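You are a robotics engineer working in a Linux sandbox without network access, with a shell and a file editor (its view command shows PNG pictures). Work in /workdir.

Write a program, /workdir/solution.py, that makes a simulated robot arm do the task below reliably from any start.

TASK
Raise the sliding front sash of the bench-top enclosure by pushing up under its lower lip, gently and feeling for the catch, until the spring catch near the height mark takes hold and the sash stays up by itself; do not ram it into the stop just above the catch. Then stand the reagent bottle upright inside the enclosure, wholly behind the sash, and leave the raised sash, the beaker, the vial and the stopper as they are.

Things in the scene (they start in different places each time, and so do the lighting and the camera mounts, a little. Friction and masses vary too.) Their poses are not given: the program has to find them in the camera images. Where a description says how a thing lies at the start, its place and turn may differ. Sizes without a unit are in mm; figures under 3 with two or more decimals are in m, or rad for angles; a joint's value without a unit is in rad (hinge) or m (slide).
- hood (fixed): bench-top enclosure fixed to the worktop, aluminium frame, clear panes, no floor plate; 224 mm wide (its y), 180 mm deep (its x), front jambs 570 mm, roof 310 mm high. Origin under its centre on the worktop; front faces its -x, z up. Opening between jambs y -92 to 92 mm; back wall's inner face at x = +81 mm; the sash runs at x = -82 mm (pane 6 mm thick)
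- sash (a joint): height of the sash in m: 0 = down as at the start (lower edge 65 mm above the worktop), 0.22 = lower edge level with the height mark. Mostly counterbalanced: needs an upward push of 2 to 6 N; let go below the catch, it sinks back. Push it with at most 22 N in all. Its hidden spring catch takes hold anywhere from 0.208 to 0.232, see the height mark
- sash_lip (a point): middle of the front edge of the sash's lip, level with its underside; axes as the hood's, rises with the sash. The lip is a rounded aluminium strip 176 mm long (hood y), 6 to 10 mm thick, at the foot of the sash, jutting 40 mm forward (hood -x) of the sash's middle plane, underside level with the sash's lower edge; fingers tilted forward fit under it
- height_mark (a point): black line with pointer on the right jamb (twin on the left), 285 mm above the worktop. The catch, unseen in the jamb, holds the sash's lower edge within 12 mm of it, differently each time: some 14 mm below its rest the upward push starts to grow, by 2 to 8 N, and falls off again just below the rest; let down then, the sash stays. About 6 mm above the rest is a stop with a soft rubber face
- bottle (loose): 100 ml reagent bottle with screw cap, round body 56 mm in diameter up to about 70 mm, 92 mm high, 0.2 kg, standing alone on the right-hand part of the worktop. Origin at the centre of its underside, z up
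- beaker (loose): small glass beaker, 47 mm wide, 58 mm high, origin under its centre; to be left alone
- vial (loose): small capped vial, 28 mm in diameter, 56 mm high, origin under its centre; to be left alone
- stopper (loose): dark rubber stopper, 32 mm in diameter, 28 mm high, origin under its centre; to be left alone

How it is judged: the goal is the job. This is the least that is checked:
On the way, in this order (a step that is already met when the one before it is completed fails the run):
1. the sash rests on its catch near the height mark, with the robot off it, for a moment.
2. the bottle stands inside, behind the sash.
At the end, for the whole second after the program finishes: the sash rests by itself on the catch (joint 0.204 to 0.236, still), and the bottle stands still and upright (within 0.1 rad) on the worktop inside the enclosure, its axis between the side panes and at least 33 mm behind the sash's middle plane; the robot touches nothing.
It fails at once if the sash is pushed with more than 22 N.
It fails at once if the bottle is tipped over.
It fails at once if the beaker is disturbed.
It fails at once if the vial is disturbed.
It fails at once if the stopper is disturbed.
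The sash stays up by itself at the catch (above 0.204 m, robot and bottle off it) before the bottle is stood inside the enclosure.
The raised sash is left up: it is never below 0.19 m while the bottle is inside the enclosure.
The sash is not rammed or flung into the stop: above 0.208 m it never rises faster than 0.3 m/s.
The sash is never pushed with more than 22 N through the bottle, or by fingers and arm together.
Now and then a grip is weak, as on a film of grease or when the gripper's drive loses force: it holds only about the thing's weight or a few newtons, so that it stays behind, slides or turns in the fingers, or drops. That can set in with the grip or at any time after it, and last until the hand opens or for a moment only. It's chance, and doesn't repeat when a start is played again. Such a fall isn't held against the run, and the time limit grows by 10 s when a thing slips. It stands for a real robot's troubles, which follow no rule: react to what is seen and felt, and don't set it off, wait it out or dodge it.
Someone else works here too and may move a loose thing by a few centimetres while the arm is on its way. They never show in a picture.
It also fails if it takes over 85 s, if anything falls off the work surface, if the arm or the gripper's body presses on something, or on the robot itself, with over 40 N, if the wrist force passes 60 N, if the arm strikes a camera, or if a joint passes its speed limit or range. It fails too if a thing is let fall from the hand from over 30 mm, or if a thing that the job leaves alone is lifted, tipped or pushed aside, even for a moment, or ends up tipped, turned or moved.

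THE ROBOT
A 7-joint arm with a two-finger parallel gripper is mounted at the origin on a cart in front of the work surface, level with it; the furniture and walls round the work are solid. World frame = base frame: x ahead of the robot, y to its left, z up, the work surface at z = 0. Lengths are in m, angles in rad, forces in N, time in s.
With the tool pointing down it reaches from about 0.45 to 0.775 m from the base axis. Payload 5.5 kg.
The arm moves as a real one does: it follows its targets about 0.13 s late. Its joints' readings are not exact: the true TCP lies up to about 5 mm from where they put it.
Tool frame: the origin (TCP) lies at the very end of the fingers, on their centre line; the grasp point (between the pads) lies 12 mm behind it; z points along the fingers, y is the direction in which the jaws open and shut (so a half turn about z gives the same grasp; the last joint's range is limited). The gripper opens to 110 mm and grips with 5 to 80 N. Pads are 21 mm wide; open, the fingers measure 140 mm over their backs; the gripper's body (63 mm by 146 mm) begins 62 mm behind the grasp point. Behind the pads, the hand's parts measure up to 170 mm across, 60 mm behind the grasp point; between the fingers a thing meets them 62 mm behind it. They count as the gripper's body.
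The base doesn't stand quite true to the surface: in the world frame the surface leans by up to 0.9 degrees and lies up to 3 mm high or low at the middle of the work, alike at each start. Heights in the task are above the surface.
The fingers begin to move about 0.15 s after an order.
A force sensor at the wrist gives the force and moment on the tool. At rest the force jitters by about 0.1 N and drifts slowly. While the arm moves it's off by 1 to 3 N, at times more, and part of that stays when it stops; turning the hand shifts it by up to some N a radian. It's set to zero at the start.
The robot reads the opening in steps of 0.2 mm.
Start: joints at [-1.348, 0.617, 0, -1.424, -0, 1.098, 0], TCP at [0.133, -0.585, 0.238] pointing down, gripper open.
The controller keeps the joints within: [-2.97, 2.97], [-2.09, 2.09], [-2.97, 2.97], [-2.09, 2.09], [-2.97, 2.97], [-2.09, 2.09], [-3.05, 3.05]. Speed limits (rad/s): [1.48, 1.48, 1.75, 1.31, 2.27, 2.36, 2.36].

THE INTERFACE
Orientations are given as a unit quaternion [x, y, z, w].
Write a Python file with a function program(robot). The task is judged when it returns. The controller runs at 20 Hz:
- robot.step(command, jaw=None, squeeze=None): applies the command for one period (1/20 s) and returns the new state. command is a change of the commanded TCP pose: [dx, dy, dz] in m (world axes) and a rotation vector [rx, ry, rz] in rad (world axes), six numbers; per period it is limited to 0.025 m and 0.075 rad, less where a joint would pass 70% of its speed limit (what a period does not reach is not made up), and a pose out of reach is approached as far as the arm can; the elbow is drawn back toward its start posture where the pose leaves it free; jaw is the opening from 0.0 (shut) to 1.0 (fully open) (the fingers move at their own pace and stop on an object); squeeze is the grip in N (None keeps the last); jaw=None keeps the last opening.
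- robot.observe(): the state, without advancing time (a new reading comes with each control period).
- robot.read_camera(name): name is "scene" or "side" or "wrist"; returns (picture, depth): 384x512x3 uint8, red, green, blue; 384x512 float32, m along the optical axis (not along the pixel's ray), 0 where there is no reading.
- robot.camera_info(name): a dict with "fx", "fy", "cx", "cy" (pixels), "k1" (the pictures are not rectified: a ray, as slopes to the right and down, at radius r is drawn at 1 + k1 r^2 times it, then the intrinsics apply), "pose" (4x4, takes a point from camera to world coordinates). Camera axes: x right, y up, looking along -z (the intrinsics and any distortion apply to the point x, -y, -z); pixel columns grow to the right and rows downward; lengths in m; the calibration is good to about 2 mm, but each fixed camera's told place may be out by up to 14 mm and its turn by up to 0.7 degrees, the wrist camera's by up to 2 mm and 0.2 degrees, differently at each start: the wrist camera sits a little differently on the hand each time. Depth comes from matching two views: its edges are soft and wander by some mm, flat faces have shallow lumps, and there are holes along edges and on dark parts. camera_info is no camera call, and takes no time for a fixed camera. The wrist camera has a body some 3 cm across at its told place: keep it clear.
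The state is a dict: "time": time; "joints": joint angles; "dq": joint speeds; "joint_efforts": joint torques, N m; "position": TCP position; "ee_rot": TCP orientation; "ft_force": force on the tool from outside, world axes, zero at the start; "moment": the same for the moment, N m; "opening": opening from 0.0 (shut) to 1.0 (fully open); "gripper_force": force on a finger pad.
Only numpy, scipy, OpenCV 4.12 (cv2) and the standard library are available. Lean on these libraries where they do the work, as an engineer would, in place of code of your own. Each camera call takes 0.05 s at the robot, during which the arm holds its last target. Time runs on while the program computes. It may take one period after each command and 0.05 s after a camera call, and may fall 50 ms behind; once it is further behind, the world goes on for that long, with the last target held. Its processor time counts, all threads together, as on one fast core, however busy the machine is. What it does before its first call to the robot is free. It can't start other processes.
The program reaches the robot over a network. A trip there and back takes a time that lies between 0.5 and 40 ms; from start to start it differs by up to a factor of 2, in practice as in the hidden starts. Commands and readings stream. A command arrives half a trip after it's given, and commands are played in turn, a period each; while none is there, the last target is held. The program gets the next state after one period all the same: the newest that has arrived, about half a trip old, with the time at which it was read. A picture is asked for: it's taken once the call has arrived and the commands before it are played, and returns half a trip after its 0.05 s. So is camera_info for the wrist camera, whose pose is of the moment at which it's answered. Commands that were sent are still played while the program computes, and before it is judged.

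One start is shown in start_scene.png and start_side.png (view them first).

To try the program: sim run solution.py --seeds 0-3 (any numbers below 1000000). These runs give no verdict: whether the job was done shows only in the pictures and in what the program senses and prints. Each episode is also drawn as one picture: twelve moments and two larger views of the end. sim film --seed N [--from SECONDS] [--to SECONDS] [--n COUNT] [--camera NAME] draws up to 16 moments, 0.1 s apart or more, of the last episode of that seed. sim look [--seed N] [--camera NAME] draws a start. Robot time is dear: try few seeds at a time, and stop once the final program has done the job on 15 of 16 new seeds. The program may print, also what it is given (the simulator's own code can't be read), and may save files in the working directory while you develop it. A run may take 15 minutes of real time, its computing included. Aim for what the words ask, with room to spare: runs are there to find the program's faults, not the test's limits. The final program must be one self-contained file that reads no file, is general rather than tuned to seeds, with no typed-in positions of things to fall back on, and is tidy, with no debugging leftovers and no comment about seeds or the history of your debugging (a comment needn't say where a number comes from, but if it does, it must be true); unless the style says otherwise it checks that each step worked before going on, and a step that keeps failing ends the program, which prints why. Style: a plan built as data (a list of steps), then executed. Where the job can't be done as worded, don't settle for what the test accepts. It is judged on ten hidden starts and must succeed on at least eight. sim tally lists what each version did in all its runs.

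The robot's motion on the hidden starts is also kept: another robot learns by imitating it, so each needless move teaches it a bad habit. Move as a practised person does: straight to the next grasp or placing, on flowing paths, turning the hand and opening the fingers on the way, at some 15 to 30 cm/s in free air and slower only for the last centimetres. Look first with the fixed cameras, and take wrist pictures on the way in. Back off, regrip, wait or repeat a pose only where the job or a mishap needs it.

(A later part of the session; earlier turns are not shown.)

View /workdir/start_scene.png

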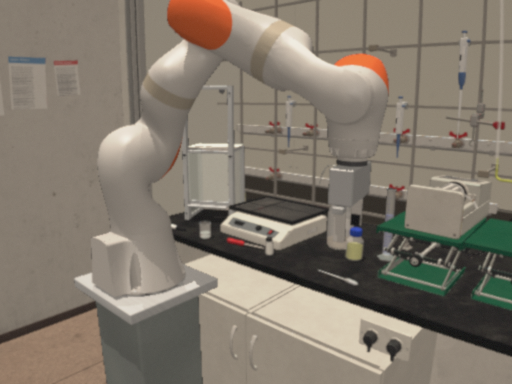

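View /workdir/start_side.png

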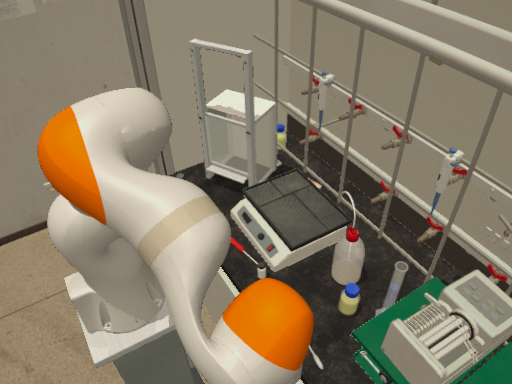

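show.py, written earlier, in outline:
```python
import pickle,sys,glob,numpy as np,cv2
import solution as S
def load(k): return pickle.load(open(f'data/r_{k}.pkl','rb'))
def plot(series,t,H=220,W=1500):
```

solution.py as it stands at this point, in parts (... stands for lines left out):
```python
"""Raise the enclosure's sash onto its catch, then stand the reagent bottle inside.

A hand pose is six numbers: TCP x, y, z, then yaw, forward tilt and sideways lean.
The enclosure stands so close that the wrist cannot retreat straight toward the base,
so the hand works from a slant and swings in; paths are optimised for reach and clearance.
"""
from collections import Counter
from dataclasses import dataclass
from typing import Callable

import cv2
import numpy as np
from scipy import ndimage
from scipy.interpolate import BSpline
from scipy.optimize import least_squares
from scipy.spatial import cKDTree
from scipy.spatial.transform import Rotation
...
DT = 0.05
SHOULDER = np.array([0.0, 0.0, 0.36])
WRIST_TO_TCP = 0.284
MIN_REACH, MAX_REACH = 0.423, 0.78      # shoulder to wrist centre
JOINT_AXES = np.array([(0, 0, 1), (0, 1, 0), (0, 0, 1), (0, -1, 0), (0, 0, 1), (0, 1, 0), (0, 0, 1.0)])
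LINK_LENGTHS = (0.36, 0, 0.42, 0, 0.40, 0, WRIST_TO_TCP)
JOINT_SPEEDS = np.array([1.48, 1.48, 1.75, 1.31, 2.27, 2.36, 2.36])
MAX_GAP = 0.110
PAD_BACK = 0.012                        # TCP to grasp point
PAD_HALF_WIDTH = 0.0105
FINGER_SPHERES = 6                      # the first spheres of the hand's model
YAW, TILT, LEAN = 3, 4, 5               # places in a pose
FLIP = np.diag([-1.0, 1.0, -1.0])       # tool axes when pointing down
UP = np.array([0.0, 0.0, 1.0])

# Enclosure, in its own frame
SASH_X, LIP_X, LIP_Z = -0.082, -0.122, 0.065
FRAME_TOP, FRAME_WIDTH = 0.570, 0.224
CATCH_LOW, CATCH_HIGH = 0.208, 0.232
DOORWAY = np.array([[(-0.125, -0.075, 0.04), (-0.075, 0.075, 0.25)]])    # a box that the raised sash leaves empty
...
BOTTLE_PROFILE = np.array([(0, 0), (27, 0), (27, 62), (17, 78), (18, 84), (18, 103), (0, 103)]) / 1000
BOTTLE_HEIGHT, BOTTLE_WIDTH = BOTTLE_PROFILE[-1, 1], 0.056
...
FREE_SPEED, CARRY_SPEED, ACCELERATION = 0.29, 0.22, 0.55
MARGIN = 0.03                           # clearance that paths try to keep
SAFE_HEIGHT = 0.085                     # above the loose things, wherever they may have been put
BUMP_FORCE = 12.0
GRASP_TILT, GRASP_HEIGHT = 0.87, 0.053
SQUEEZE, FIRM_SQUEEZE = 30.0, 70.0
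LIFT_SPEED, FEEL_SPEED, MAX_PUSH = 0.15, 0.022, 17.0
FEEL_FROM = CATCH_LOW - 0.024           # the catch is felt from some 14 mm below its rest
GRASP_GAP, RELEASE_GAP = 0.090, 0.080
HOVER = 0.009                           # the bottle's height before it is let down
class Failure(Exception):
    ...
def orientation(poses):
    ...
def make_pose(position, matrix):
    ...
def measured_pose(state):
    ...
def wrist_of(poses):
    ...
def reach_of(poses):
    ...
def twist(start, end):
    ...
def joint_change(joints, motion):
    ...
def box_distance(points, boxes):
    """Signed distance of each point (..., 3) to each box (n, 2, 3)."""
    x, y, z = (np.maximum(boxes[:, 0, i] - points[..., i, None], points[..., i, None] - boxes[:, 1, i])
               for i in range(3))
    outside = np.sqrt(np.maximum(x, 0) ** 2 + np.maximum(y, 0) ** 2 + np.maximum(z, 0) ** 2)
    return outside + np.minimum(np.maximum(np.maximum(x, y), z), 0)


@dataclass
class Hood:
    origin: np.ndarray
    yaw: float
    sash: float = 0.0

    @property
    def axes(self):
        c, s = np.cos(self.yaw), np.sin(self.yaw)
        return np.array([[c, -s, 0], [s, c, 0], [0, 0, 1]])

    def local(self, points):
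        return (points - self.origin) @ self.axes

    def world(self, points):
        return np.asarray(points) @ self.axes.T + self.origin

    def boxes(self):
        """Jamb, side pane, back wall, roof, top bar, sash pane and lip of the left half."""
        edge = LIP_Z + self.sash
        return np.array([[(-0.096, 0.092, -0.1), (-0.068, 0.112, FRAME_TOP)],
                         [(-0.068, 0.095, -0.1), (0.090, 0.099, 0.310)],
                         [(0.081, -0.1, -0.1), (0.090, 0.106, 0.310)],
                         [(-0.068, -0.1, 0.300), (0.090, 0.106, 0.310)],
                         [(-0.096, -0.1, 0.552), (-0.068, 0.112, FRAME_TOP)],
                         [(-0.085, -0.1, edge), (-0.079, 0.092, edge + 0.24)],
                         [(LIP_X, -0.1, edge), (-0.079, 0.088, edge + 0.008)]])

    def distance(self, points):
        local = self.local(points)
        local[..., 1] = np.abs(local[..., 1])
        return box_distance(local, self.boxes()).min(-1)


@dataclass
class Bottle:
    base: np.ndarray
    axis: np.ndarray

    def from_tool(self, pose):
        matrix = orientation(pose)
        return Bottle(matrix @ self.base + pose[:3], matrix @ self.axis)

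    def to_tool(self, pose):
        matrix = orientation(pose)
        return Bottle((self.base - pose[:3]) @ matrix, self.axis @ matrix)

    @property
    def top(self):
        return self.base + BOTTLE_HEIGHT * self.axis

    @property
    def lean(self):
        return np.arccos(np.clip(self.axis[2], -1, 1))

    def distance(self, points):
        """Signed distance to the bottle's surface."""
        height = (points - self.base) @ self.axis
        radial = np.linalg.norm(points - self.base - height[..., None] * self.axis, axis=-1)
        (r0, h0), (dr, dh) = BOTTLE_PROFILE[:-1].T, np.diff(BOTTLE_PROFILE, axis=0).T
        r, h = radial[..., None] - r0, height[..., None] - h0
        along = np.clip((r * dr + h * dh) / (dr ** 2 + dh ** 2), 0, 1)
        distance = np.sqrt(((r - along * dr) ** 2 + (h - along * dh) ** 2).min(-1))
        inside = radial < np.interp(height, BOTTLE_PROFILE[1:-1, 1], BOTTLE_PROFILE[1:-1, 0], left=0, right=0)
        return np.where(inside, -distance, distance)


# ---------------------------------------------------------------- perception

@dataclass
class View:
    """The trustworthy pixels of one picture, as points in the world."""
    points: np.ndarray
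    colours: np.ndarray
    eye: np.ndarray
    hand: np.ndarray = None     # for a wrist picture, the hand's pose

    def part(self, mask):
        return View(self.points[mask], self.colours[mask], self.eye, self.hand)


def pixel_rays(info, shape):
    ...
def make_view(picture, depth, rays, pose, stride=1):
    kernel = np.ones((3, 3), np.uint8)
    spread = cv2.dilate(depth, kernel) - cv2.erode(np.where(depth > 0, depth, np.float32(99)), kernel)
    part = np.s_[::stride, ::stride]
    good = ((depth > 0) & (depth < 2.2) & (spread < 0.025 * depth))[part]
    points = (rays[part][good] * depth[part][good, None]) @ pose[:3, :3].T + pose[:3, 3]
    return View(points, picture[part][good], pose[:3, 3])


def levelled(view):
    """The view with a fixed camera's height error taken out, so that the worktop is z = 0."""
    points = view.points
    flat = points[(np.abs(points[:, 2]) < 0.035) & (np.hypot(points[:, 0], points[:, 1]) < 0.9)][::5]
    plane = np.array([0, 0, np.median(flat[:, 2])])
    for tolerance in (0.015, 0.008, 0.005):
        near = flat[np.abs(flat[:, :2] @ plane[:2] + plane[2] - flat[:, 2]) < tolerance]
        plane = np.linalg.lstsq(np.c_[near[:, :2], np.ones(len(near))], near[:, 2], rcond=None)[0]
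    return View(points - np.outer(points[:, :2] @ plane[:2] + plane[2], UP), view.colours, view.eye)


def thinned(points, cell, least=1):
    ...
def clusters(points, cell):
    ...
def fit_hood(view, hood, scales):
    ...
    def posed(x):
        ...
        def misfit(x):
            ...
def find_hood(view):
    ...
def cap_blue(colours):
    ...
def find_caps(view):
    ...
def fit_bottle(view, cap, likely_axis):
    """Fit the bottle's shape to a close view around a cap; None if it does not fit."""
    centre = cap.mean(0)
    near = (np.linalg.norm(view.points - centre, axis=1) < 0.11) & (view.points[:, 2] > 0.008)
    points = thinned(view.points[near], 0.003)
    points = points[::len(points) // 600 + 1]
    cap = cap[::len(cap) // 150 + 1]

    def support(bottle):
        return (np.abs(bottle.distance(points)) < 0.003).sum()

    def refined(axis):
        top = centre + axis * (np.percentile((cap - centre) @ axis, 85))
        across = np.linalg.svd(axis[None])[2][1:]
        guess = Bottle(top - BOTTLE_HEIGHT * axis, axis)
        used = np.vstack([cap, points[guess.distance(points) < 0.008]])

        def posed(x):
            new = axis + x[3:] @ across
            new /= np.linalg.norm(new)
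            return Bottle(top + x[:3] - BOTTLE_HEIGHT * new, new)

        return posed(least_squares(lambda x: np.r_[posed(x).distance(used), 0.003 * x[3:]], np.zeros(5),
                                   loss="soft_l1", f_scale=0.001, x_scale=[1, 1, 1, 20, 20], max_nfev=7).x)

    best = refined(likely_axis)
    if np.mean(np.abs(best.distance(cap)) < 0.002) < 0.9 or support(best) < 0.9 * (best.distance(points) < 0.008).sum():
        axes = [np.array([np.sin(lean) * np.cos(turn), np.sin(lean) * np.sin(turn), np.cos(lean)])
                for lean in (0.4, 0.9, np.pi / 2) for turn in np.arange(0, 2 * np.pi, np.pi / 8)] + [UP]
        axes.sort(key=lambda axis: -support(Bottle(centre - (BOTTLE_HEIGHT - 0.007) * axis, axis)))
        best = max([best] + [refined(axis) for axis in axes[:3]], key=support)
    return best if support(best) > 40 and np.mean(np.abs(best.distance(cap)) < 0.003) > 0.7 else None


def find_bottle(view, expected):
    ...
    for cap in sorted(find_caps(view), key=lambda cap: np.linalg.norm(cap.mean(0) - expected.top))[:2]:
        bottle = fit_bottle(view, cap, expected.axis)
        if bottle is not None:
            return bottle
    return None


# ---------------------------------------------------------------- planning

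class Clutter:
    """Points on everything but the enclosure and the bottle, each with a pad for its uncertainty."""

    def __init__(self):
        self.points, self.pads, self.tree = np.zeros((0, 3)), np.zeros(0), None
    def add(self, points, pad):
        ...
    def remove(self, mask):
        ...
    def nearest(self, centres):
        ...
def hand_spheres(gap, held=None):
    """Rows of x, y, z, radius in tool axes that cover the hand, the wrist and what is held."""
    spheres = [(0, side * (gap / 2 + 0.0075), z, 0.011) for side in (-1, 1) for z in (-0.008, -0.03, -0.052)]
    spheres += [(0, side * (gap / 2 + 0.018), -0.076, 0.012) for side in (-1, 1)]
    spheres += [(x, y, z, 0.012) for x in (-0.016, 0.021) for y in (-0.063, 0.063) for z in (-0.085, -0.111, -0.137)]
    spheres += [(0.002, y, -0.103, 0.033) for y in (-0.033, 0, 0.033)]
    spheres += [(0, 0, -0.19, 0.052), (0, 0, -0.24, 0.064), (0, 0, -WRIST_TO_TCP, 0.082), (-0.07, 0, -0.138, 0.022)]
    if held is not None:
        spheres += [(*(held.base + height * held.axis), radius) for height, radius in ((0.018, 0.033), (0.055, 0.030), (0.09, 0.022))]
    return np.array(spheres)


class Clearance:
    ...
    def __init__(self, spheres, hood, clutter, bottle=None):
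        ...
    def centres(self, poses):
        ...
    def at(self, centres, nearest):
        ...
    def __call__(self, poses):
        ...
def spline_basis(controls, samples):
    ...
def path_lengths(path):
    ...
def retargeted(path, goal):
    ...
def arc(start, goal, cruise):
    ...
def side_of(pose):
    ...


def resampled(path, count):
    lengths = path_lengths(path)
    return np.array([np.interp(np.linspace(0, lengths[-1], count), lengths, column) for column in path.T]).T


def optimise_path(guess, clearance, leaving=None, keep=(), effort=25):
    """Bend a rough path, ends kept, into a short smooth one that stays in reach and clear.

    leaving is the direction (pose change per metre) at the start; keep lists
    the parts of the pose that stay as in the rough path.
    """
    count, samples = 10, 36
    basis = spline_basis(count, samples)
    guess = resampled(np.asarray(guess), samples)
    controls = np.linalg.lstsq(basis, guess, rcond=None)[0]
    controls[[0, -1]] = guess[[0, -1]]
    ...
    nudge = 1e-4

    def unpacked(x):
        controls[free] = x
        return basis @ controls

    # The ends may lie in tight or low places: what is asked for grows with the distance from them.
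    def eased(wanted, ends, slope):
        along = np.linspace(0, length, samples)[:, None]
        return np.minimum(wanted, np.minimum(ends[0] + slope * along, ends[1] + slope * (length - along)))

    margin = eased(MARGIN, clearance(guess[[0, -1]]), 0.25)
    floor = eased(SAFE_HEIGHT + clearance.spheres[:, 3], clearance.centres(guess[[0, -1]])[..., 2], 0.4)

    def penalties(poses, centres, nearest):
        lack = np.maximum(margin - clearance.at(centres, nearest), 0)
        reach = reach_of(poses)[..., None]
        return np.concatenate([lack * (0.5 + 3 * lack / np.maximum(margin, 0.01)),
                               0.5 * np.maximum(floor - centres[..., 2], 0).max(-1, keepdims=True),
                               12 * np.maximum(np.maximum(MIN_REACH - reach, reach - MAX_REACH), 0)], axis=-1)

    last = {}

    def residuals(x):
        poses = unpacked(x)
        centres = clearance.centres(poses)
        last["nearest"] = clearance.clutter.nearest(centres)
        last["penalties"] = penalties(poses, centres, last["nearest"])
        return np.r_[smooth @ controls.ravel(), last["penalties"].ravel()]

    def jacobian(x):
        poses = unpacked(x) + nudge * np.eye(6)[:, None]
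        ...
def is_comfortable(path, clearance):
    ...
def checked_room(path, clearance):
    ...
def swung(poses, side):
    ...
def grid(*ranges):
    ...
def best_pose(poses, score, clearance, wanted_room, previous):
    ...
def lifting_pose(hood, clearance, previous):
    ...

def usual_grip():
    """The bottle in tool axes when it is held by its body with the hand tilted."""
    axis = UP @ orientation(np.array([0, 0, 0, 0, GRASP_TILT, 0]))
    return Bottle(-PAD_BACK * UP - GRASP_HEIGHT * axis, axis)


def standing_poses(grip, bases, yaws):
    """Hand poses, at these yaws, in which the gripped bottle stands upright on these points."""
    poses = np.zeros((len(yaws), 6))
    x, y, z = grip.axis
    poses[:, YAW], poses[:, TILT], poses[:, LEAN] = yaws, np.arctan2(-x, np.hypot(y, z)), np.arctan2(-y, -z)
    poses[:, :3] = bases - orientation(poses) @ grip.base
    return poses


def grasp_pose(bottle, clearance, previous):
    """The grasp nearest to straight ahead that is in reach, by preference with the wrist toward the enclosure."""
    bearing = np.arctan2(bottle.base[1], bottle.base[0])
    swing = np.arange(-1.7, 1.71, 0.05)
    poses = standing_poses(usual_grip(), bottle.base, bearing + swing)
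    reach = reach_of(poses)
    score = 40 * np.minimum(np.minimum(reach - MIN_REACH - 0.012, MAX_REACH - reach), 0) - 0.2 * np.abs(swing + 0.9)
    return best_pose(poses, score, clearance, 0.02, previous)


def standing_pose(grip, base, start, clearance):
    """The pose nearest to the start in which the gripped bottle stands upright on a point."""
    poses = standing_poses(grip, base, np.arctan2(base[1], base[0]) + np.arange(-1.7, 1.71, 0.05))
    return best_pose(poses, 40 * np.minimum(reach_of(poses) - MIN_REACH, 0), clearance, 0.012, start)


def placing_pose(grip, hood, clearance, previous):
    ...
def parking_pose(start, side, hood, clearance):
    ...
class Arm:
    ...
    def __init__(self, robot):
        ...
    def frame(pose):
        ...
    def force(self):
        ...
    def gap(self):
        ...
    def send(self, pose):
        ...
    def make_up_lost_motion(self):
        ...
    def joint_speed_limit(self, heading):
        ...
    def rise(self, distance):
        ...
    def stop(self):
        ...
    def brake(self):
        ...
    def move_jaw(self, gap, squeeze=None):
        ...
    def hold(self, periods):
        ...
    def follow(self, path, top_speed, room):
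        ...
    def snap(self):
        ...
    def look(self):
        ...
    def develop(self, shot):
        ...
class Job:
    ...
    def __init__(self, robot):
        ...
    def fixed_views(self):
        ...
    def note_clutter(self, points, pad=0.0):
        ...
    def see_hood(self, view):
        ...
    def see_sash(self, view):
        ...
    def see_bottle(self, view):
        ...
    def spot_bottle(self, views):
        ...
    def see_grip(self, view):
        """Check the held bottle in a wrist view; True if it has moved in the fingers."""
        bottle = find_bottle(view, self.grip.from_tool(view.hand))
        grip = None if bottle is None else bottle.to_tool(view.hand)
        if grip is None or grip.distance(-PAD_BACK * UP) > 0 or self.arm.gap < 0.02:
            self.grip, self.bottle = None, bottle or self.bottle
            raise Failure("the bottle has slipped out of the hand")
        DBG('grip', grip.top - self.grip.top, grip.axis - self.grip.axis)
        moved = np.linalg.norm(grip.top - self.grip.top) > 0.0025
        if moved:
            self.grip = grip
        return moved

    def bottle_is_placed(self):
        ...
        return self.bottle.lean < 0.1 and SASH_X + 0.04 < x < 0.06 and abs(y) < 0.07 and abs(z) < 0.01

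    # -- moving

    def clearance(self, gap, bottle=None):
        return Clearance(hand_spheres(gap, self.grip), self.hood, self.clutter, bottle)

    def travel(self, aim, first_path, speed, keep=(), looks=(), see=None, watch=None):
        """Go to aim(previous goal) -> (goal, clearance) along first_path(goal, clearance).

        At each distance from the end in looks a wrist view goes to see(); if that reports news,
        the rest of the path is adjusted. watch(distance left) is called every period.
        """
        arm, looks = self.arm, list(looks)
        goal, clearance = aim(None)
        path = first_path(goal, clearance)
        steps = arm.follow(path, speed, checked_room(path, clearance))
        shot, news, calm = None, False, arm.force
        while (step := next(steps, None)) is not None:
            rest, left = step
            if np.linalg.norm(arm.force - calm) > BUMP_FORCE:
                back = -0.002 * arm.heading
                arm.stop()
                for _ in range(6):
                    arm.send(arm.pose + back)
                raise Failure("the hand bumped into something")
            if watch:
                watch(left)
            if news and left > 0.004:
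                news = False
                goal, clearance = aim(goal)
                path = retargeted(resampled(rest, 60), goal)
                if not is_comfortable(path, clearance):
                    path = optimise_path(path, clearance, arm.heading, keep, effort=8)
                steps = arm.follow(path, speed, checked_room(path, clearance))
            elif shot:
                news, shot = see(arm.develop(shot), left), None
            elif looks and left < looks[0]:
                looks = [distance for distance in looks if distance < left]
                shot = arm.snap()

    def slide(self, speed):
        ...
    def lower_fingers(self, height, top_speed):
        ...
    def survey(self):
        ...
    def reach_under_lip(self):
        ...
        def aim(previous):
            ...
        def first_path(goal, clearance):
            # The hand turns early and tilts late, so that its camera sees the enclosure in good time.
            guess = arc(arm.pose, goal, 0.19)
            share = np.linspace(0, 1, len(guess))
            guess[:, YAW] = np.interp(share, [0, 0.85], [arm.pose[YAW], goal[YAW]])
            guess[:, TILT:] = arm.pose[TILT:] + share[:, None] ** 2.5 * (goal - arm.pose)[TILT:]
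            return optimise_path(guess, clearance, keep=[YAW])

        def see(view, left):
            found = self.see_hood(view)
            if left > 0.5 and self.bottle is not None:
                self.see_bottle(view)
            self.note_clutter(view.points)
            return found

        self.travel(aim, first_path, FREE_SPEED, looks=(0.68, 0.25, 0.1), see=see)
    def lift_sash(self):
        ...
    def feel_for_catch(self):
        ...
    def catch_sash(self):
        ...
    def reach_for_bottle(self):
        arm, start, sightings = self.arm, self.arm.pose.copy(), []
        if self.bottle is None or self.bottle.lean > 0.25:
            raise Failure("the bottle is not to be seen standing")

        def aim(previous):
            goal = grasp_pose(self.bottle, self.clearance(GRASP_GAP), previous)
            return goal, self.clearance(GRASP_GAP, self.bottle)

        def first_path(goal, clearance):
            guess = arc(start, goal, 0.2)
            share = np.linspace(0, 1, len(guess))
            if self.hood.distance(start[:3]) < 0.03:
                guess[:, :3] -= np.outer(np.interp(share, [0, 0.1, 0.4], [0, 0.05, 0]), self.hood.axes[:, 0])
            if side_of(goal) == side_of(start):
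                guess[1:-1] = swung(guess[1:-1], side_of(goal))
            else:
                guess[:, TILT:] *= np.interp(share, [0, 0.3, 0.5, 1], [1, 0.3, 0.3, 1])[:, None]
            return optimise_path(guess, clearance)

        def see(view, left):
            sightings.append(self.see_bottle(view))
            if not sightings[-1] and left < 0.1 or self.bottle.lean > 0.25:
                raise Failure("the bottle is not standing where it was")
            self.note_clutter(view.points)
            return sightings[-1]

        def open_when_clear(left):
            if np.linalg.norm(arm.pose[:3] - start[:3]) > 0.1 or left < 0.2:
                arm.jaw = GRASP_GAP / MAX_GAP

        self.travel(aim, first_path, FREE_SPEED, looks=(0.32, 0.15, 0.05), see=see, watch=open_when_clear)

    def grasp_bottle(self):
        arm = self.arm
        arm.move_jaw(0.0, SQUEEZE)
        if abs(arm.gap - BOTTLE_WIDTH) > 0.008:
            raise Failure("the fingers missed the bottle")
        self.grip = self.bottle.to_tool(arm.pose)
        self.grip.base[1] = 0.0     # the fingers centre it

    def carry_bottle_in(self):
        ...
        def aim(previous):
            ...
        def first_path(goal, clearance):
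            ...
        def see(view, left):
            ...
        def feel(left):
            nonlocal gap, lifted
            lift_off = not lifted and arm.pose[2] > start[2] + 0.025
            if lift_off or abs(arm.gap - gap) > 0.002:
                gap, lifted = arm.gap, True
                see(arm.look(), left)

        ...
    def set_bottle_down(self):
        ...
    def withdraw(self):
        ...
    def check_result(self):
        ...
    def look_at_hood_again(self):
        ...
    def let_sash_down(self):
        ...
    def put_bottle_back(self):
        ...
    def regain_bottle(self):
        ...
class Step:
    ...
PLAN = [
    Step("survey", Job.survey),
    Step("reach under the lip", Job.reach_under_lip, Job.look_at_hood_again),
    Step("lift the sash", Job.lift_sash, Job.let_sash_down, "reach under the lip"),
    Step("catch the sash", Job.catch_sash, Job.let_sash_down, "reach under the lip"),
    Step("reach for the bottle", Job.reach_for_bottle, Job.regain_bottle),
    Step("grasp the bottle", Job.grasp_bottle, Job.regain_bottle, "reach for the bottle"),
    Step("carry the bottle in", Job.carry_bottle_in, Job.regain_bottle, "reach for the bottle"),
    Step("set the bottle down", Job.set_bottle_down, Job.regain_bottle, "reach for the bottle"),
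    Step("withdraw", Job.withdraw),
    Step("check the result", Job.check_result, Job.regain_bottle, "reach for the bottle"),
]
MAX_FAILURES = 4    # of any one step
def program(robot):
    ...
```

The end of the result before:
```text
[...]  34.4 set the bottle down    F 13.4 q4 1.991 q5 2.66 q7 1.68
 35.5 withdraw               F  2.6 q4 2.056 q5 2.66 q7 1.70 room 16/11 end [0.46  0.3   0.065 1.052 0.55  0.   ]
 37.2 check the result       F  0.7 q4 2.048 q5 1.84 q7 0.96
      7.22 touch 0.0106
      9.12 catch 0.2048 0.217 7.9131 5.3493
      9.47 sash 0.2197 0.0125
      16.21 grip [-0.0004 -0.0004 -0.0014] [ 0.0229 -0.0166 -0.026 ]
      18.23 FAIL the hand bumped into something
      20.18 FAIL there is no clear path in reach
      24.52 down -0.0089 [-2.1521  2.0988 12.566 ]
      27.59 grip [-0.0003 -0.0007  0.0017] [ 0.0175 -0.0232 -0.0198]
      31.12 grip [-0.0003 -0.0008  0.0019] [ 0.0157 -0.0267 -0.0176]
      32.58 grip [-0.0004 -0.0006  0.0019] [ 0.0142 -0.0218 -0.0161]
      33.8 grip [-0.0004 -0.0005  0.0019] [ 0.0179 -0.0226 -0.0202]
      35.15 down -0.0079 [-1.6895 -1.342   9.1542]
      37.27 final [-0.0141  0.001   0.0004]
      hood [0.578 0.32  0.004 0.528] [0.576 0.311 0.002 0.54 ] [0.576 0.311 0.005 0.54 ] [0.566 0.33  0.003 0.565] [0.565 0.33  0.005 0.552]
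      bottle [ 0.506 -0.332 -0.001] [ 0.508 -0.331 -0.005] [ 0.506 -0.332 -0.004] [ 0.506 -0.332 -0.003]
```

```bash
cd /workdir; python3 show.py 6 | sed -n 14,34p; cat > views.py <<'E'
from show import *
def views(k):
    log,pics,ev=load(k)
    lens=[e[2] for e in ev if e[0]=='info' and e[1]=='wrist'][0]
    arm=S.Arm.__new__(S.Arm); arm.lens=lens; arm.rays=None; arm.mount=np.linalg.inv(S.Arm.frame(S.measured_pose(pics[0][3])))@lens['pose']
    return [(p[3]['time'],arm.develop(p[1:5]),p[1]) for p in pics if p[0]=='wrist']
def fixed(k):
    log,pics,ev=load(k); o={}
    for p in pics[:2]:
        i=[e[2] for e in ev if e[0]=='info' and e[1]==p[0]][0]; o[p[0]]=S.levelled(S.make_view(p[1],p[2],S.pixel_rays(i,p[2].shape),i['pose']))
    return o
E
python3 - <<'E'
from views import *
for t,v,_ in views(6)[:9]: print(t,[(len(c),c.mean(0),np.ptp(c,axis=0)) for c in S.find_caps(v)])
for k in range(3,8):
    H=[e[3] for e in load(k)[2] if e[0]=='fit_hood' and e[3][1]>100]; f=fixed(k); h0=S.Hood(H[0][0][:3],H[0][0][3]); h,n=S.fit_hood(f['scene'],h0,(.02,.012,.008,.005))
    print(k,'side',H[0][0][:4]-H[1][0][:4],'scene',np.r_[h.origin,h.yaw]-H[1][0][:4],n)
E
```

View /workdir/b.png

```text
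9.52 dbg cpu 0.000 ('sash', 0.22788757258762288, 0.011328390202840932)
9.52 dbg cpu 0.000 ('reach for the bottle',)
9.52 path cpu 0.016 len 0.714 room 0.0099@0/4 reach 0.4259 [ 0.5228 -0.3091  0.044  -0.1399  0.87    0.    ]
12.13 fit_bottle cpu 0.032 [ 0.6219 -0.2756  0.1103 -0.9352 -0.2729 -0.2256]
12.13 dbg cpu 0.000 ('FAIL', 'the bottle is not standing where it was')
12.38 fit_bottle cpu 0.076 None
12.74 fit_bottle cpu 0.008 None
12.74 dbg cpu 0.000 ('reach for the bottle',)
12.74 path cpu 0.004 len 0.425 room 0.0143@119/19 reach 0.4230 [ 0.5033 -0.3409  0.0453 -1.3845  0.87    0.    ]
13.78 fit_bottle cpu 0.012 [ 0.5166 -0.3124 -0.0026  0.0013  0.0219  0.9998]
13.83 dbg cpu 0.000 ('FAIL', 'there is no clear path in reach')
14.13 fit_bottle cpu 0.012 [ 0.5184 -0.3145 -0.0021 -0.0259  0.0436  0.9987]
14.13 dbg cpu 0.000 ('reach for the bottle',)
14.13 path cpu 0.008 len 0.201 room 0.0146@119/3 reach 0.4230 [ 0.5249 -0.3113  0.043  -0.1412  0.87    0.    ]
14.52 fit_bottle cpu 0.012 None
14.98 fit_bottle cpu 0.008 [ 0.5143 -0.3116 -0.0023 -0.0133  0.0212  0.9997]
15.03 path cpu 0.008 len 0.119 room 0.0146@59/3 reach 0.4353 [ 0.5221 -0.3108  0.043  -0.1428  0.87    0.    ]
15.60 fit_bottle cpu 0.012 [ 0.5129 -0.3111 -0.0037 -0.0113  0.0169  0.9998]
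15.65 path cpu 0.004 len 0.027 room 0.0146@59/0 reach 0.4351 [ 0.5208 -0.3107  0.0415 -0.1438  0.87    0.    ]
16.05 dbg cpu 0.000 ('grasp the bottle',)
16.40 dbg cpu 0.000 ('carry the bottle in',)
1.9083 [(251, array([ 0.5116, -0.3091,  0.1006]), array([0.0365, 0.0362, 0.018 ]))]
3.4333 []
4.05 []
9.5167 []
11.3 []
12.0167 [(33, array([ 0.5235, -0.3045,  0.0995]), array([0.0079, 0.0198, 0.0032]))]
12.3833 [(159, array([ 0.5207, -0.3095,  0.1003]), array([0.015, 0.034, 0.004]))]
12.7417 [(165, array([ 0.5203, -0.3095,  0.1004]), array([0.015 , 0.0352, 0.0035]))]
13.6667 [(227, array([ 0.5181, -0.3115,  0.1003]), array([0.0248, 0.0344, 0.0044]))]
3 side [-0.006   0.0018 -0.0017  0.0133] scene [ 0.0077 -0.014  -0.0062 -0.011 ] 406
4 side [-0.0035 -0.0056 -0.0015 -0.0155] scene [-0.0116 -0.0027 -0.0023 -0.0349] 388
5 side [ 0.0059  0.0063 -0.001   0.0168] scene [-0.0103  0.0022 -0.002   0.0076] 448
6 side [ 0.0058 -0.0101 -0.0031 -0.0257] scene [ 0.0015  0.0028 -0.0041 -0.0064] 400
7 side [ 0.0026  0.0089  0.0019 -0.0119] scene [-0.0143  0.0218 -0.004   0.0039] 458
```

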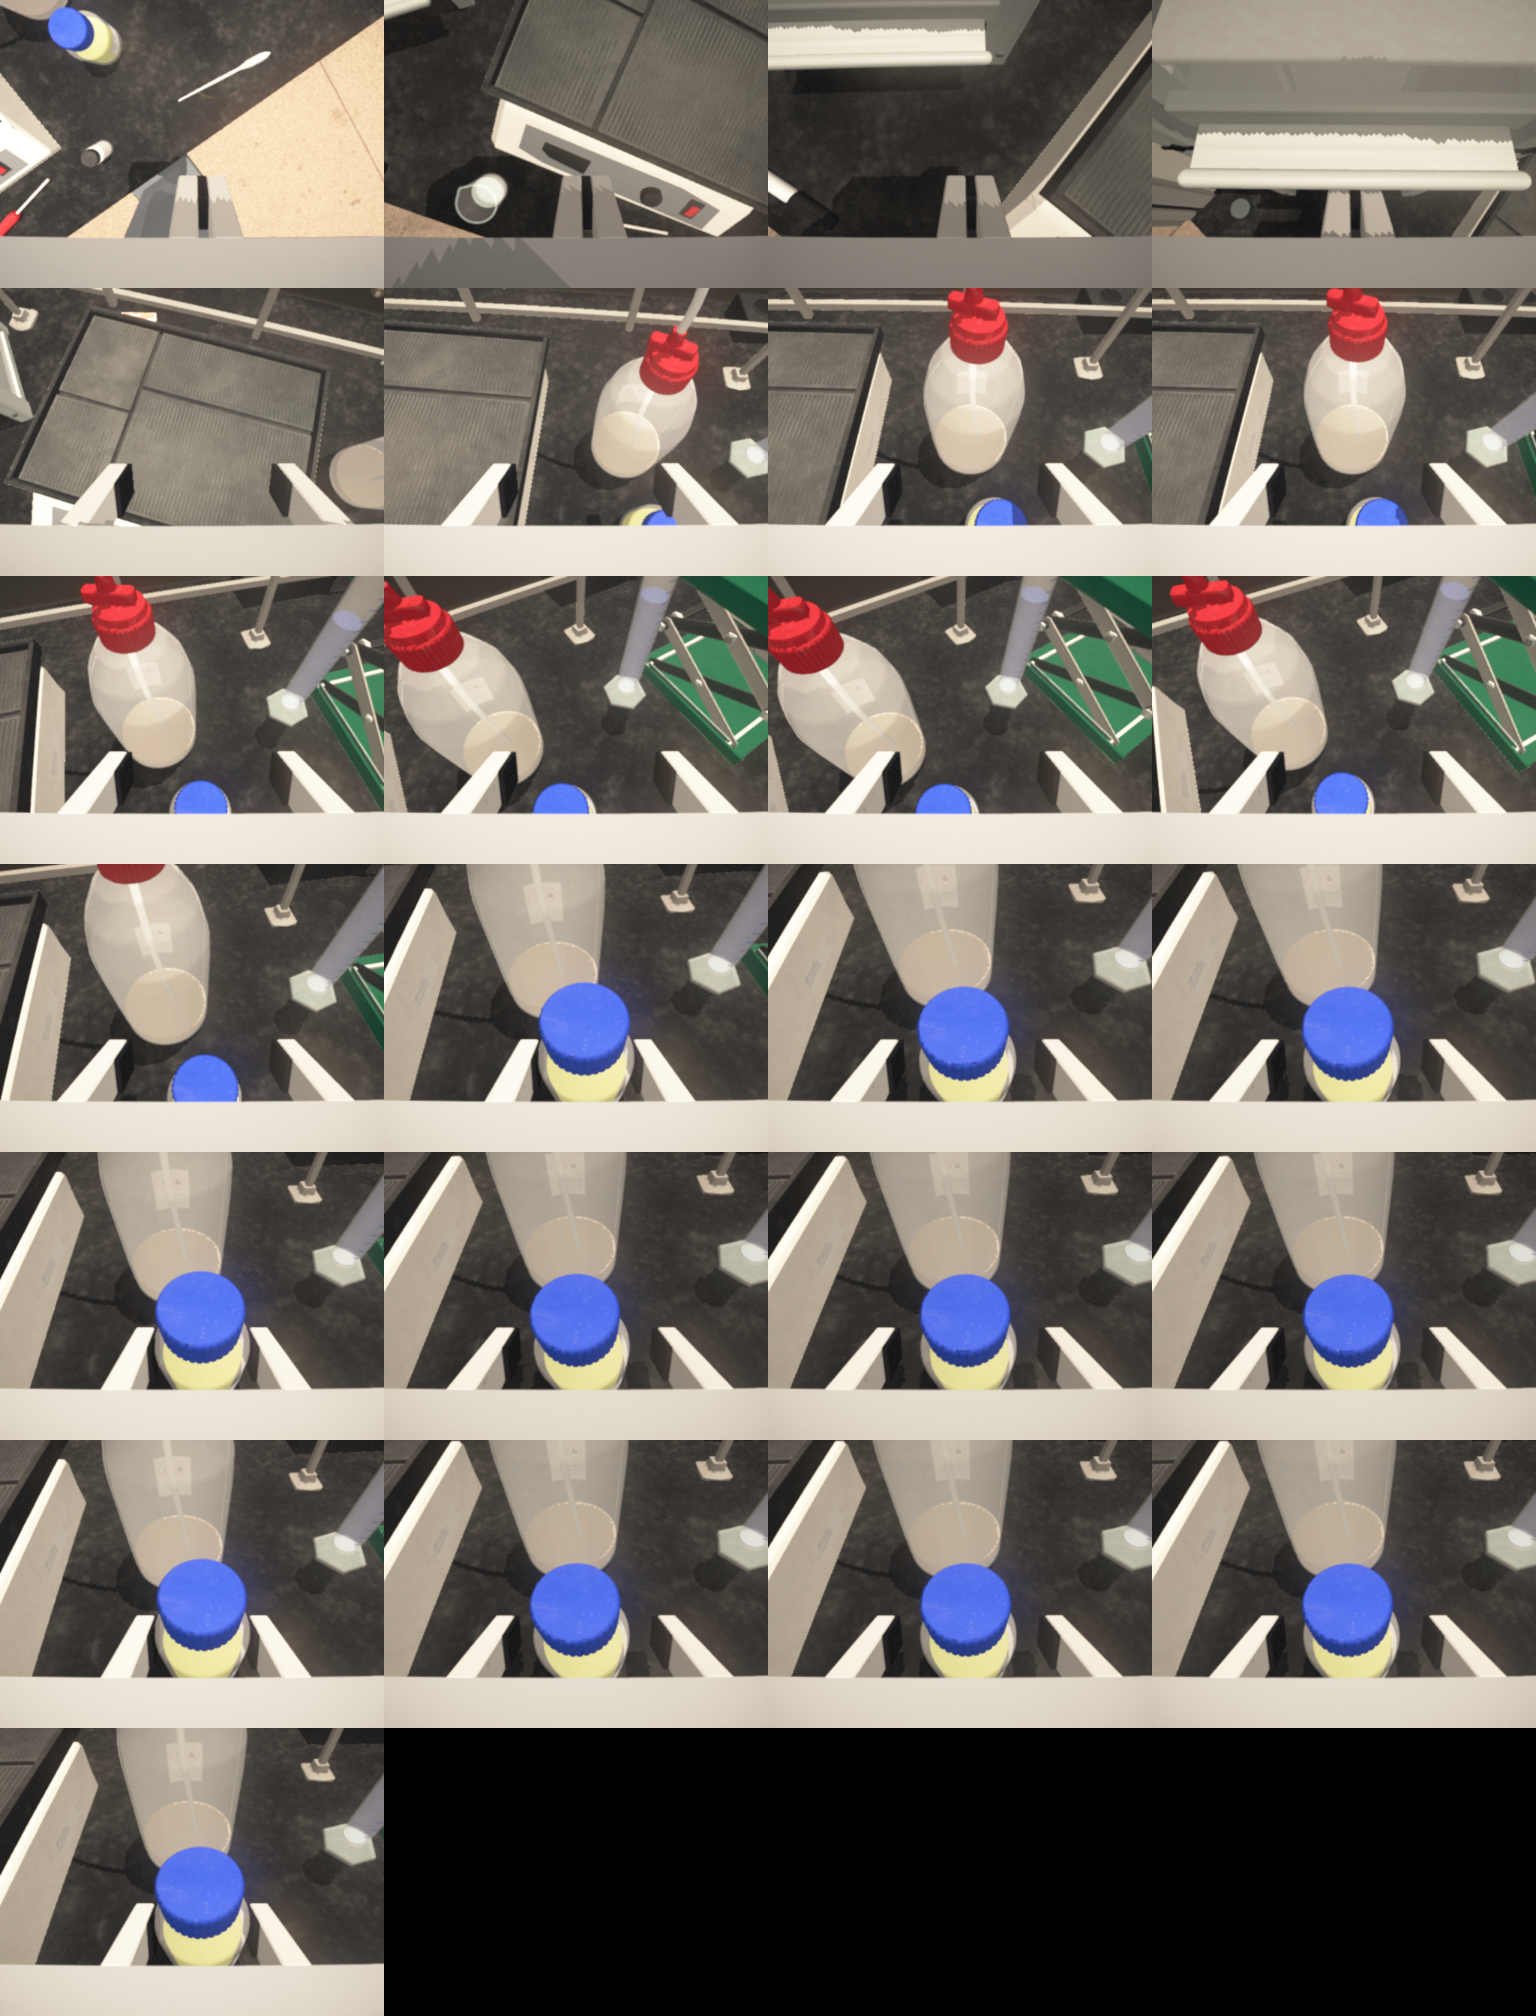

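```bash
cd /workdir; python3 - <<'E'
s=open('base.py').read()
s=s.replace("leaving=None, keep=(), effort=25):","leaving=None, keep=(), in_view=None, effort=25):")
s=s.replace('''    the parts of the pose that stay as in the rough path.''','''    the parts of the pose that stay as in the rough path; in_view is a point that the wrist
    camera should see on the last stretch.''')
a=s.index('    def penalties('); b=s.index('    last = {}')
s=s[:a]+'''    def penalties(poses, centres, nearest):
        lack = np.maximum(margin - clearance.at(centres, nearest), 0)
        reach = reach_of(poses)[..., None]
        terms = [lack * (0.5 + 3 * lack / np.maximum(margin, 0.01)),
                 0.5 * np.maximum(floor - centres[..., 2], 0).max(-1, keepdims=True),
                 12 * np.maximum(np.maximum(MIN_REACH - reach, reach - MAX_REACH), 0)]
        if in_view is not None:
            x, y, z = np.moveaxis(((in_view - poses[..., None, :3]) @ orientation(poses))[..., 0, :] - CAMERA, -1, 0)
            hidden = np.maximum(np.stack([x - 0.45 * z, np.abs(y) - 0.55 * z], axis=-1), 0)
            terms.append(0.6 * hidden * (length - along < 0.2))
        return np.concatenate(terms, axis=-1)

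'''+s[b:]
s=s.replace('''    def eased(wanted, ends, slope):
        along = np.linspace(0, length, samples)[:, None]
''','''    along = np.linspace(0, length, samples)[:, None]

    def eased(wanted, ends, slope):
''')
s=s.replace("(-0.07, 0, -0.138, 0.022)]","(*CAMERA, 0.022)]").replace("PAD_HALF_WIDTH = 0.0105\n","PAD_HALF_WIDTH = 0.0105\nCAMERA = np.array([-0.07, 0.0, -0.138])  # the wrist camera's nominal place, in tool axes\n")
a=s.index('    reach = reach_of(poses)\n    score = 40 * np.minimum(np.minimum'); b=s.index('def standing_pose(')
s=s[:a]+'''    reach, slack = reach_of(poses), np.linalg.norm(wrist_of(poses)[:, :2], axis=1) - MIN_REACH - 0.02
    score = (40 * np.minimum(np.minimum(reach - MIN_REACH, MAX_REACH - reach), 0) + 8 * np.minimum(slack, 0)
             - 0.25 * np.abs(np.abs(swing) - 0.9) - 0.25 * (swing > 0))
    if previous is not None:
        score -= 10 * (np.abs(poses[:, YAW] - previous[YAW]) > 0.5)
    return best_pose(poses, score, clearance, 0.018, previous)


'''+s[b:]
s=s.replace("The grasp nearest to straight ahead that is in reach, by preference with the wrist toward the enclosure.","A slanting grasp with reach to spare, by preference with the wrist toward the enclosure.")
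a=s.index('    best = refined(likely_axis)'); b=s.index('# ---------------------------------------------------------------- planning')
s=s[:a]+'''    def fits(bottle, share):
        return (np.mean(np.abs(bottle.distance(cap)) < 0.003) > 0.85 and support(bottle) > 40
                and support(bottle) > share * (bottle.distance(points) < 0.008).sum())

    best = refined(likely_axis)
    if not fits(best, 0.85):
        axes = [np.array([np.sin(lean) * np.cos(turn), np.sin(lean) * np.sin(turn), np.cos(lean)])
                for lean in (0.4, 0.9, np.pi / 2) for turn in np.arange(0, 2 * np.pi, np.pi / 8)]
        axes.sort(key=lambda axis: -support(Bottle(centre - (BOTTLE_HEIGHT - 0.007) * axis, axis)))
        best = max([best] + [refined(axis) for axis in [UP] + axes[:2]], key=support)
    return best if fits(best, 0.6) else None


def find_bottle(view, expected):
    """The bottle in a wrist view, or None; a cap of which only a sliver shows is not trusted."""
    for cap in sorted(find_caps(view), key=lambda cap: np.linalg.norm(cap.mean(0) - expected.top))[:2]:
        area = len(cap) * (view.spacing * np.linalg.norm(cap.mean(0) - view.eye)) ** 2
        bottle = fit_bottle(view, cap, expected.axis) if area > 5.5e-4 else None
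        if bottle is not None:
            return bottle
    return None


'''+s[b:]
s=s.replace('''    eye: np.ndarray
    hand''','''    eye: np.ndarray
    spacing: float              # the angle between neighbouring points
    hand''').replace("return View(self.points[mask], self.colours[mask], self.eye, self.hand)","return replace(self, points=self.points[mask], colours=self.colours[mask])")
s=s.replace("from dataclasses import dataclass\n","from dataclasses import dataclass, replace\n")
s=s.replace("    return View(points, picture[part][good], pose[:3, 3])","    return View(points, picture[part][good], pose[:3, 3], stride * np.ptp(rays[len(rays) // 2, :, 0]) / rays.shape[1])")
s=s.replace("return View(points - np.outer(points[:, :2] @ plane[:2] + plane[2], UP), view.colours, view.eye)","return replace(view, points=points - np.outer(points[:, :2] @ plane[:2] + plane[2], UP))")
open('base.py','w').write(s)

s=open('job.py').read()
s=s.replace("speed, keep=(), looks=(), see=None, watch=None):","speed, keep=(), looks=(), see=None, watch=None, in_view=None):")
s=s.replace("arm.heading, keep, effort=8)","arm.heading, keep, in_view, effort=8)")
s=s.replace("            return optimise_path(guess, clearance)\n","            return optimise_path(guess, clearance, in_view=self.bottle.top)\n")
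s=s.replace("self.travel(aim, first_path, FREE_SPEED, looks=(0.32, 0.15, 0.05), see=see, watch=open_when_clear)","self.travel(aim, first_path, FREE_SPEED, (), (0.3, 0.14, 0.05), see, open_when_clear, self.bottle.top)")
a=s.index("            # The hand turns early"); b=s.index("        def see(view, left):\n            found = self.see_hood(view)\n            if left")
s=s[:a]+'''            # Tilting early lines the hand up with the forearm; the elbow then follows it and the wrist stays unwound.
            guess = arc(arm.pose, goal, 0.19)
            share = np.linspace(0, 1, len(guess))
            guess[:, TILT] = np.interp(share, [0, 0.3, 1], [arm.pose[TILT], 0.6, goal[TILT]])
            guess[:, LEAN] = arm.pose[LEAN] + share ** 3 * (goal - arm.pose)[LEAN]
            guess[1:-1] = swung(guess[1:-1], -1)
            return optimise_path(guess, clearance, keep=[TILT, LEAN])

'''+s[b:]
s=s.replace('''        moved = np.linalg.norm(grip.top - self.grip.top) > 0.0025
        if moved:
            self.grip = grip
        return moved
''','''        moved = np.linalg.norm((grip.top - self.grip.top)[[0, 2]]) > 0.004
        if moved:
            self.grip = centred(grip)
        return moved
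''')
s=s.replace('''        self.grip = self.bottle.to_tool(arm.pose)
        self.grip.base[1] = 0.0     # the fingers centre it
''','''        self.grip = centred(self.bottle.to_tool(arm.pose))
''').replace("start[2] + 0.025","start[2] + 0.035")
open('job.py','w').write(s)
s=open('base.py').read()
s=s.replace('''def standing_poses(''','''def centred(grip):
    """The grip as the flat pads make it: the bottle's axis midway between them."""
    axis = grip.axis * [1, 0, 1] / np.hypot(grip.axis[0], grip.axis[2])
    return Bottle(grip.top * [1, 0, 1] - BOTTLE_HEIGHT * axis, axis)


def standing_poses(''')
open('base.py','w').write(s)
s=open('fake.py').read()
s=s[:s.index('def run(')]+'''OC=S.checked_room
def run(k,verbose=False,hood=None,bottle=None):
    f=F(k); j=S.Job(f); j.survey(); j.see_grip=lambda v:False; j.see_bottle=lambda v:True
    j.clutter.pads[:]=.002
    if hood is not None: j.hood=S.Hood(np.r_[hood[:2],0],hood[2])
    if bottle is not None: j.bottle.base[:2]=bottle
    def checked(p,c):
        r=c(p)[:,6:]; i=r.min(1).argmin(); o.append(f'room {r.min()*1e3:3.0f}@{i:3d}/{r[i].argmin()+6:2d} len {S.path_lengths(p)[-1]:.2f}'); return OC(p,c)
    S.checked_room=checked
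    def lift():
        for _ in range(30): j.arm.rise(.205/30)
        j.arm.hold(4); j.hood.sash=.21
    def down():
        j.arm.rise(-.01); j.bottle,j.grip=j.grip.from_tool(j.arm.pose),None
    out=f'{k} H{np.r_[j.hood.origin[:2],j.hood.yaw]} B{j.bottle.base[:2]}'
    try:
      for st in (j.reach_under_lip,lift,j.reach_for_bottle,j.grasp_bottle,j.carry_bottle_in,down,j.withdraw):
        o=[]; n=len(f.Q); st(); Q=np.array(f.Q[n:])
        if o: out+=f'\\n    {st.__name__[:9]:9s} {len(Q)*.05:.1f}s {o[0]} {j.arm.pose[3:].round(2)} q2,5,7 {abs(Q[:,7:14]).max(0)[[1,4,6]].round(1)} f {Q[:,14].max():.2f}'
        if o and verbose: print(Q[::6])
    except S.Failure as e: out+=f'\\n    FAIL {st.__name__} {e} {o}'
    return out
def job(a): return run(*a)
if __name__=='__main__':
    from multiprocessing import Pool
    with Pool(4) as P:
        for o in P.map(job,[(k,) for k in range(12)]): print(o)
'''
open('fake.py','w').write(s)
E
cat base.py job.py > solution.py; OMP_NUM_THREADS=1 python3 fake.py
```

```text
0 H[0.591 0.329 0.342] B[ 0.43  -0.289]
    reach_und 5.9s room  22@ 91/11 len 1.28 [0.34 0.64 0.07] q2,5,7 [1.  0.3 1.3] f 0.59
    reach_for 3.5s room  18@119/23 len 0.81 [-1.89  0.87  0.  ] q2,5,7 [1.3 0.3 1.8] f 0.38
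    carry_bot 4.5s room  15@115/ 8 len 0.87 [0.34 0.87 0.  ] q2,5,7 [1.3 0.4 1.8] f 0.39
    withdraw  1.2s room  17@ 16/11 len 0.14 [0.24 0.65 0.  ] q2,5,7 [1.2 0.5 1.2] f 0.54
1 H[0.616 0.329 0.375] B[ 0.469 -0.266]
    reach_und 5.9s room  28@119/ 7 len 1.24 [0.37 0.61 0.  ] q2,5,7 [0.9 0.3 1. ] f 0.57
    reach_for 3.8s room  20@119/21 len 0.72 [0.38 0.87 0.  ] q2,5,7 [1.3 0.3 1.7] f 0.56
    carry_bot 4.9s room  14@115/11 len 0.92 [0.37 0.87 0.  ] q2,5,7 [1.3 0.6 1.7] f 0.41
    withdraw  1.2s room  17@  7/ 9 len 0.13 [ 0.37  0.65 -0.  ] q2,5,7 [1.1 0.8 0.8] f 0.46
2 H[0.578 0.321 0.535] B[ 0.521 -0.361]
    reach_und 5.6s room  21@119/ 7 len 1.18 [0.53 0.75 0.56] q2,5,7 [1.3 0.2 1.2] f 0.60
    reach_for 3.5s room  19@119/11 len 0.77 [-1.11  0.87  0.  ] q2,5,7 [1.2 0.2 1. ] f 0.56
    carry_bot 5.2s room  13@115/ 8 len 0.99 [0.53 0.87 0.  ] q2,5,7 [1.2 0.4 1.5] f 0.47
    withdraw  1.7s room  16@  6/17 len 0.19 [0.13 0.55 0.  ] q2,5,7 [1.1 0.4 0.8] f 0.42
3 H[0.602 0.357 0.667] B[ 0.506 -0.325]
    reach_und 4.9s room  12@113/14 len 1.14 [0.67 0.61 0.  ] q2,5,7 [0.9 0.3 0.4] f 0.50
    reach_for 3.2s room  20@119/21 len 0.72 [-1.32  0.87  0.  ] q2,5,7 [1.3 0.5 1. ] f 0.57
    carry_bot 4.8s room  14@115/ 8 len 0.93 [0.67 0.87 0.  ] q2,5,7 [1.3 0.5 1.2] f 0.38
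    withdraw  1.2s room  17@  7/12 len 0.12 [0.67 0.75 0.  ] q2,5,7 [1.  0.6 0.7] f 0.41
4 H[0.603 0.338 0.373] B[ 0.451 -0.314]
    reach_und 5.9s room  21@ 94/11 len 1.27 [0.37 0.61 0.  ] q2,5,7 [0.9 0.2 1.1] f 0.57
    reach_for 3.3s room  20@119/21 len 0.76 [-1.51  0.87  0.  ] q2,5,7 [1.3 0.2 1.5] f 0.54
    carry_bot 4.5s room  15@115/ 8 len 0.88 [0.37 0.87 0.  ] q2,5,7 [1.3 0.4 1.5] f 0.35
    withdraw  1.2s room  17@ 16/ 8 len 0.12 [0.27 0.75 0.  ] q2,5,7 [1.2 0.3 1. ] f 0.42
5 H[0.608 0.358 0.445] B[ 0.422 -0.275]
    reach_und 6.0s room  29@119/ 7 len 1.25 [0.44 0.64 0.  ] q2,5,7 [0.9 0.3 0.9] f 0.57
    reach_for 3.3s room  16@119/23 len 0.78 [-1.98  0.87  0.  ] q2,5,7 [1.3 0.2 1.8] f 0.47
    carry_bot 4.4s room  15@115/ 8 len 0.84 [0.44 0.87 0.  ] q2,5,7 [1.3 0.5 1.9] f 0.40
    withdraw  1.1s room  17@  7/ 9 len 0.12 [0.44 0.75 0.  ] q2,5,7 [1.2 0.4 1.1] f 0.43
6 H[0.555 0.323 0.456] B[ 0.461 -0.387]
    reach_und 5.7s room  18@119/26 len 1.22 [0.46 0.67 0.42] q2,5,7 [1.2 0.3 1.5] f 0.60
    reach_for 3.6s room  18@  0/26 len 0.83 [-1.6   0.87  0.  ] q2,5,7 [1.3 0.4 1.5] f 0.48
    carry_bot 5.3s room  12@115/ 8 len 1.01 [0.46 0.87 0.  ] q2,5,7 [1.3 0.4 1.8] f 0.40
    withdraw  1.9s room  16@ 10/ 8 len 0.25 [-0.24  0.65  0.  ] q2,5,7 [1.2 0.3 1.2] f 0.38
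7 H[0.596 0.373 0.418] B[ 0.506 -0.325]
    reach_und 6.0s room  25@ 98/11 len 1.28 [0.42 0.64 0.  ] q2,5,7 [0.9 0.2 0.9] f 0.57
    reach_for 3.4s room  18@119/11 len 0.75 [-1.17  0.87  0.  ] q2,5,7 [1.2 0.3 1. ] f 0.56
    carry_bot 4.6s room  15@115/ 8 len 0.88 [0.42 0.87 0.  ] q2,5,7 [1.2 0.3 1.3] f 0.40
    withdraw  1.2s room  17@  7/ 9 len 0.12 [0.42 0.75 0.  ] q2,5,7 [1.1 0.3 0.9] f 0.47
8 H[0.587 0.35  0.61 ] B[ 0.418 -0.311]
    reach_und 6.2s room  20@119/26 len 1.25 [0.61 0.56 0.  ] q2,5,7 [0.8 0.4 0.7] f 0.59
    reach_for 3.4s room  19@119/19 len 0.77 [-1.74  0.87  0.  ] q2,5,7 [1.2 0.4 1.8] f 0.57
    carry_bot 4.9s room  14@115/ 8 len 0.94 [0.61 0.87 0.  ] q2,5,7 [1.2 0.5 1.8] f 0.37
    withdraw  1.3s room  17@  8/ 9 len 0.15 [0.61 0.55 0.  ] q2,5,7 [1.1 0.9 0.9] f 0.55
9 H[0.611 0.342 0.621] B[ 0.394 -0.263]
    reach_und 6.2s room  21@119/14 len 1.26 [0.62 0.61 0.07] q2,5,7 [0.9 0.4 0.9] f 0.58
    reach_for 3.5s room  20@119/19 len 0.80 [-1.99  0.87  0.  ] q2,5,7 [1.3 0.3 1.9] f 0.57
    carry_bot 4.5s room  14@115/ 8 len 0.87 [0.62 0.87 0.  ] q2,5,7 [1.3 0.6 1.9] f 0.41
    withdraw  1.2s room  17@  7/ 9 len 0.13 [0.62 0.65 0.  ] q2,5,7 [1.1 0.7 0.9] f 0.45
10 H[0.588 0.349 0.391] B[ 0.401 -0.299]
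    reach_und 6.0s room  21@ 94/11 len 1.30 [0.39 0.61 0.  ] q2,5,7 [0.9 0.3 1.2] f 0.58
    reach_for 3.4s room  20@119/21 len 0.80 [-1.74  0.87  0.  ] q2,5,7 [1.3 0.2 1.7] f 0.34
    carry_bot 4.6s room  15@115/ 8 len 0.89 [0.39 0.87 0.  ] q2,5,7 [1.3 0.4 1.8] f 0.38
    withdraw  1.2s room  17@  8/ 9 len 0.13 [0.39 0.65 0.  ] q2,5,7 [1.2 0.5 1.2] f 0.49
11 H[0.533 0.337 0.35 ] B[ 0.526 -0.364]
    reach_und 5.9s room  14@118/26 len 1.23 [0.35 0.78 0.49] q2,5,7 [1.2 0.4 1.7] f 0.60
    reach_for 5.0s room  20@119/21 len 0.96 [0.29 0.87 0.  ] q2,5,7 [1.3 0.5 1.7] f 0.63
    carry_bot 6.2s room  14@115/ 8 len 1.22 [0.35 0.87 0.  ] q2,5,7 [1.3 1.9 1.7] f 0.67
    withdraw  2.2s room  16@ 14/ 8 len 0.30 [-0.35  0.85  0.  ] q2,5,7 [1.3 0.9 0.9] f 0.59
```

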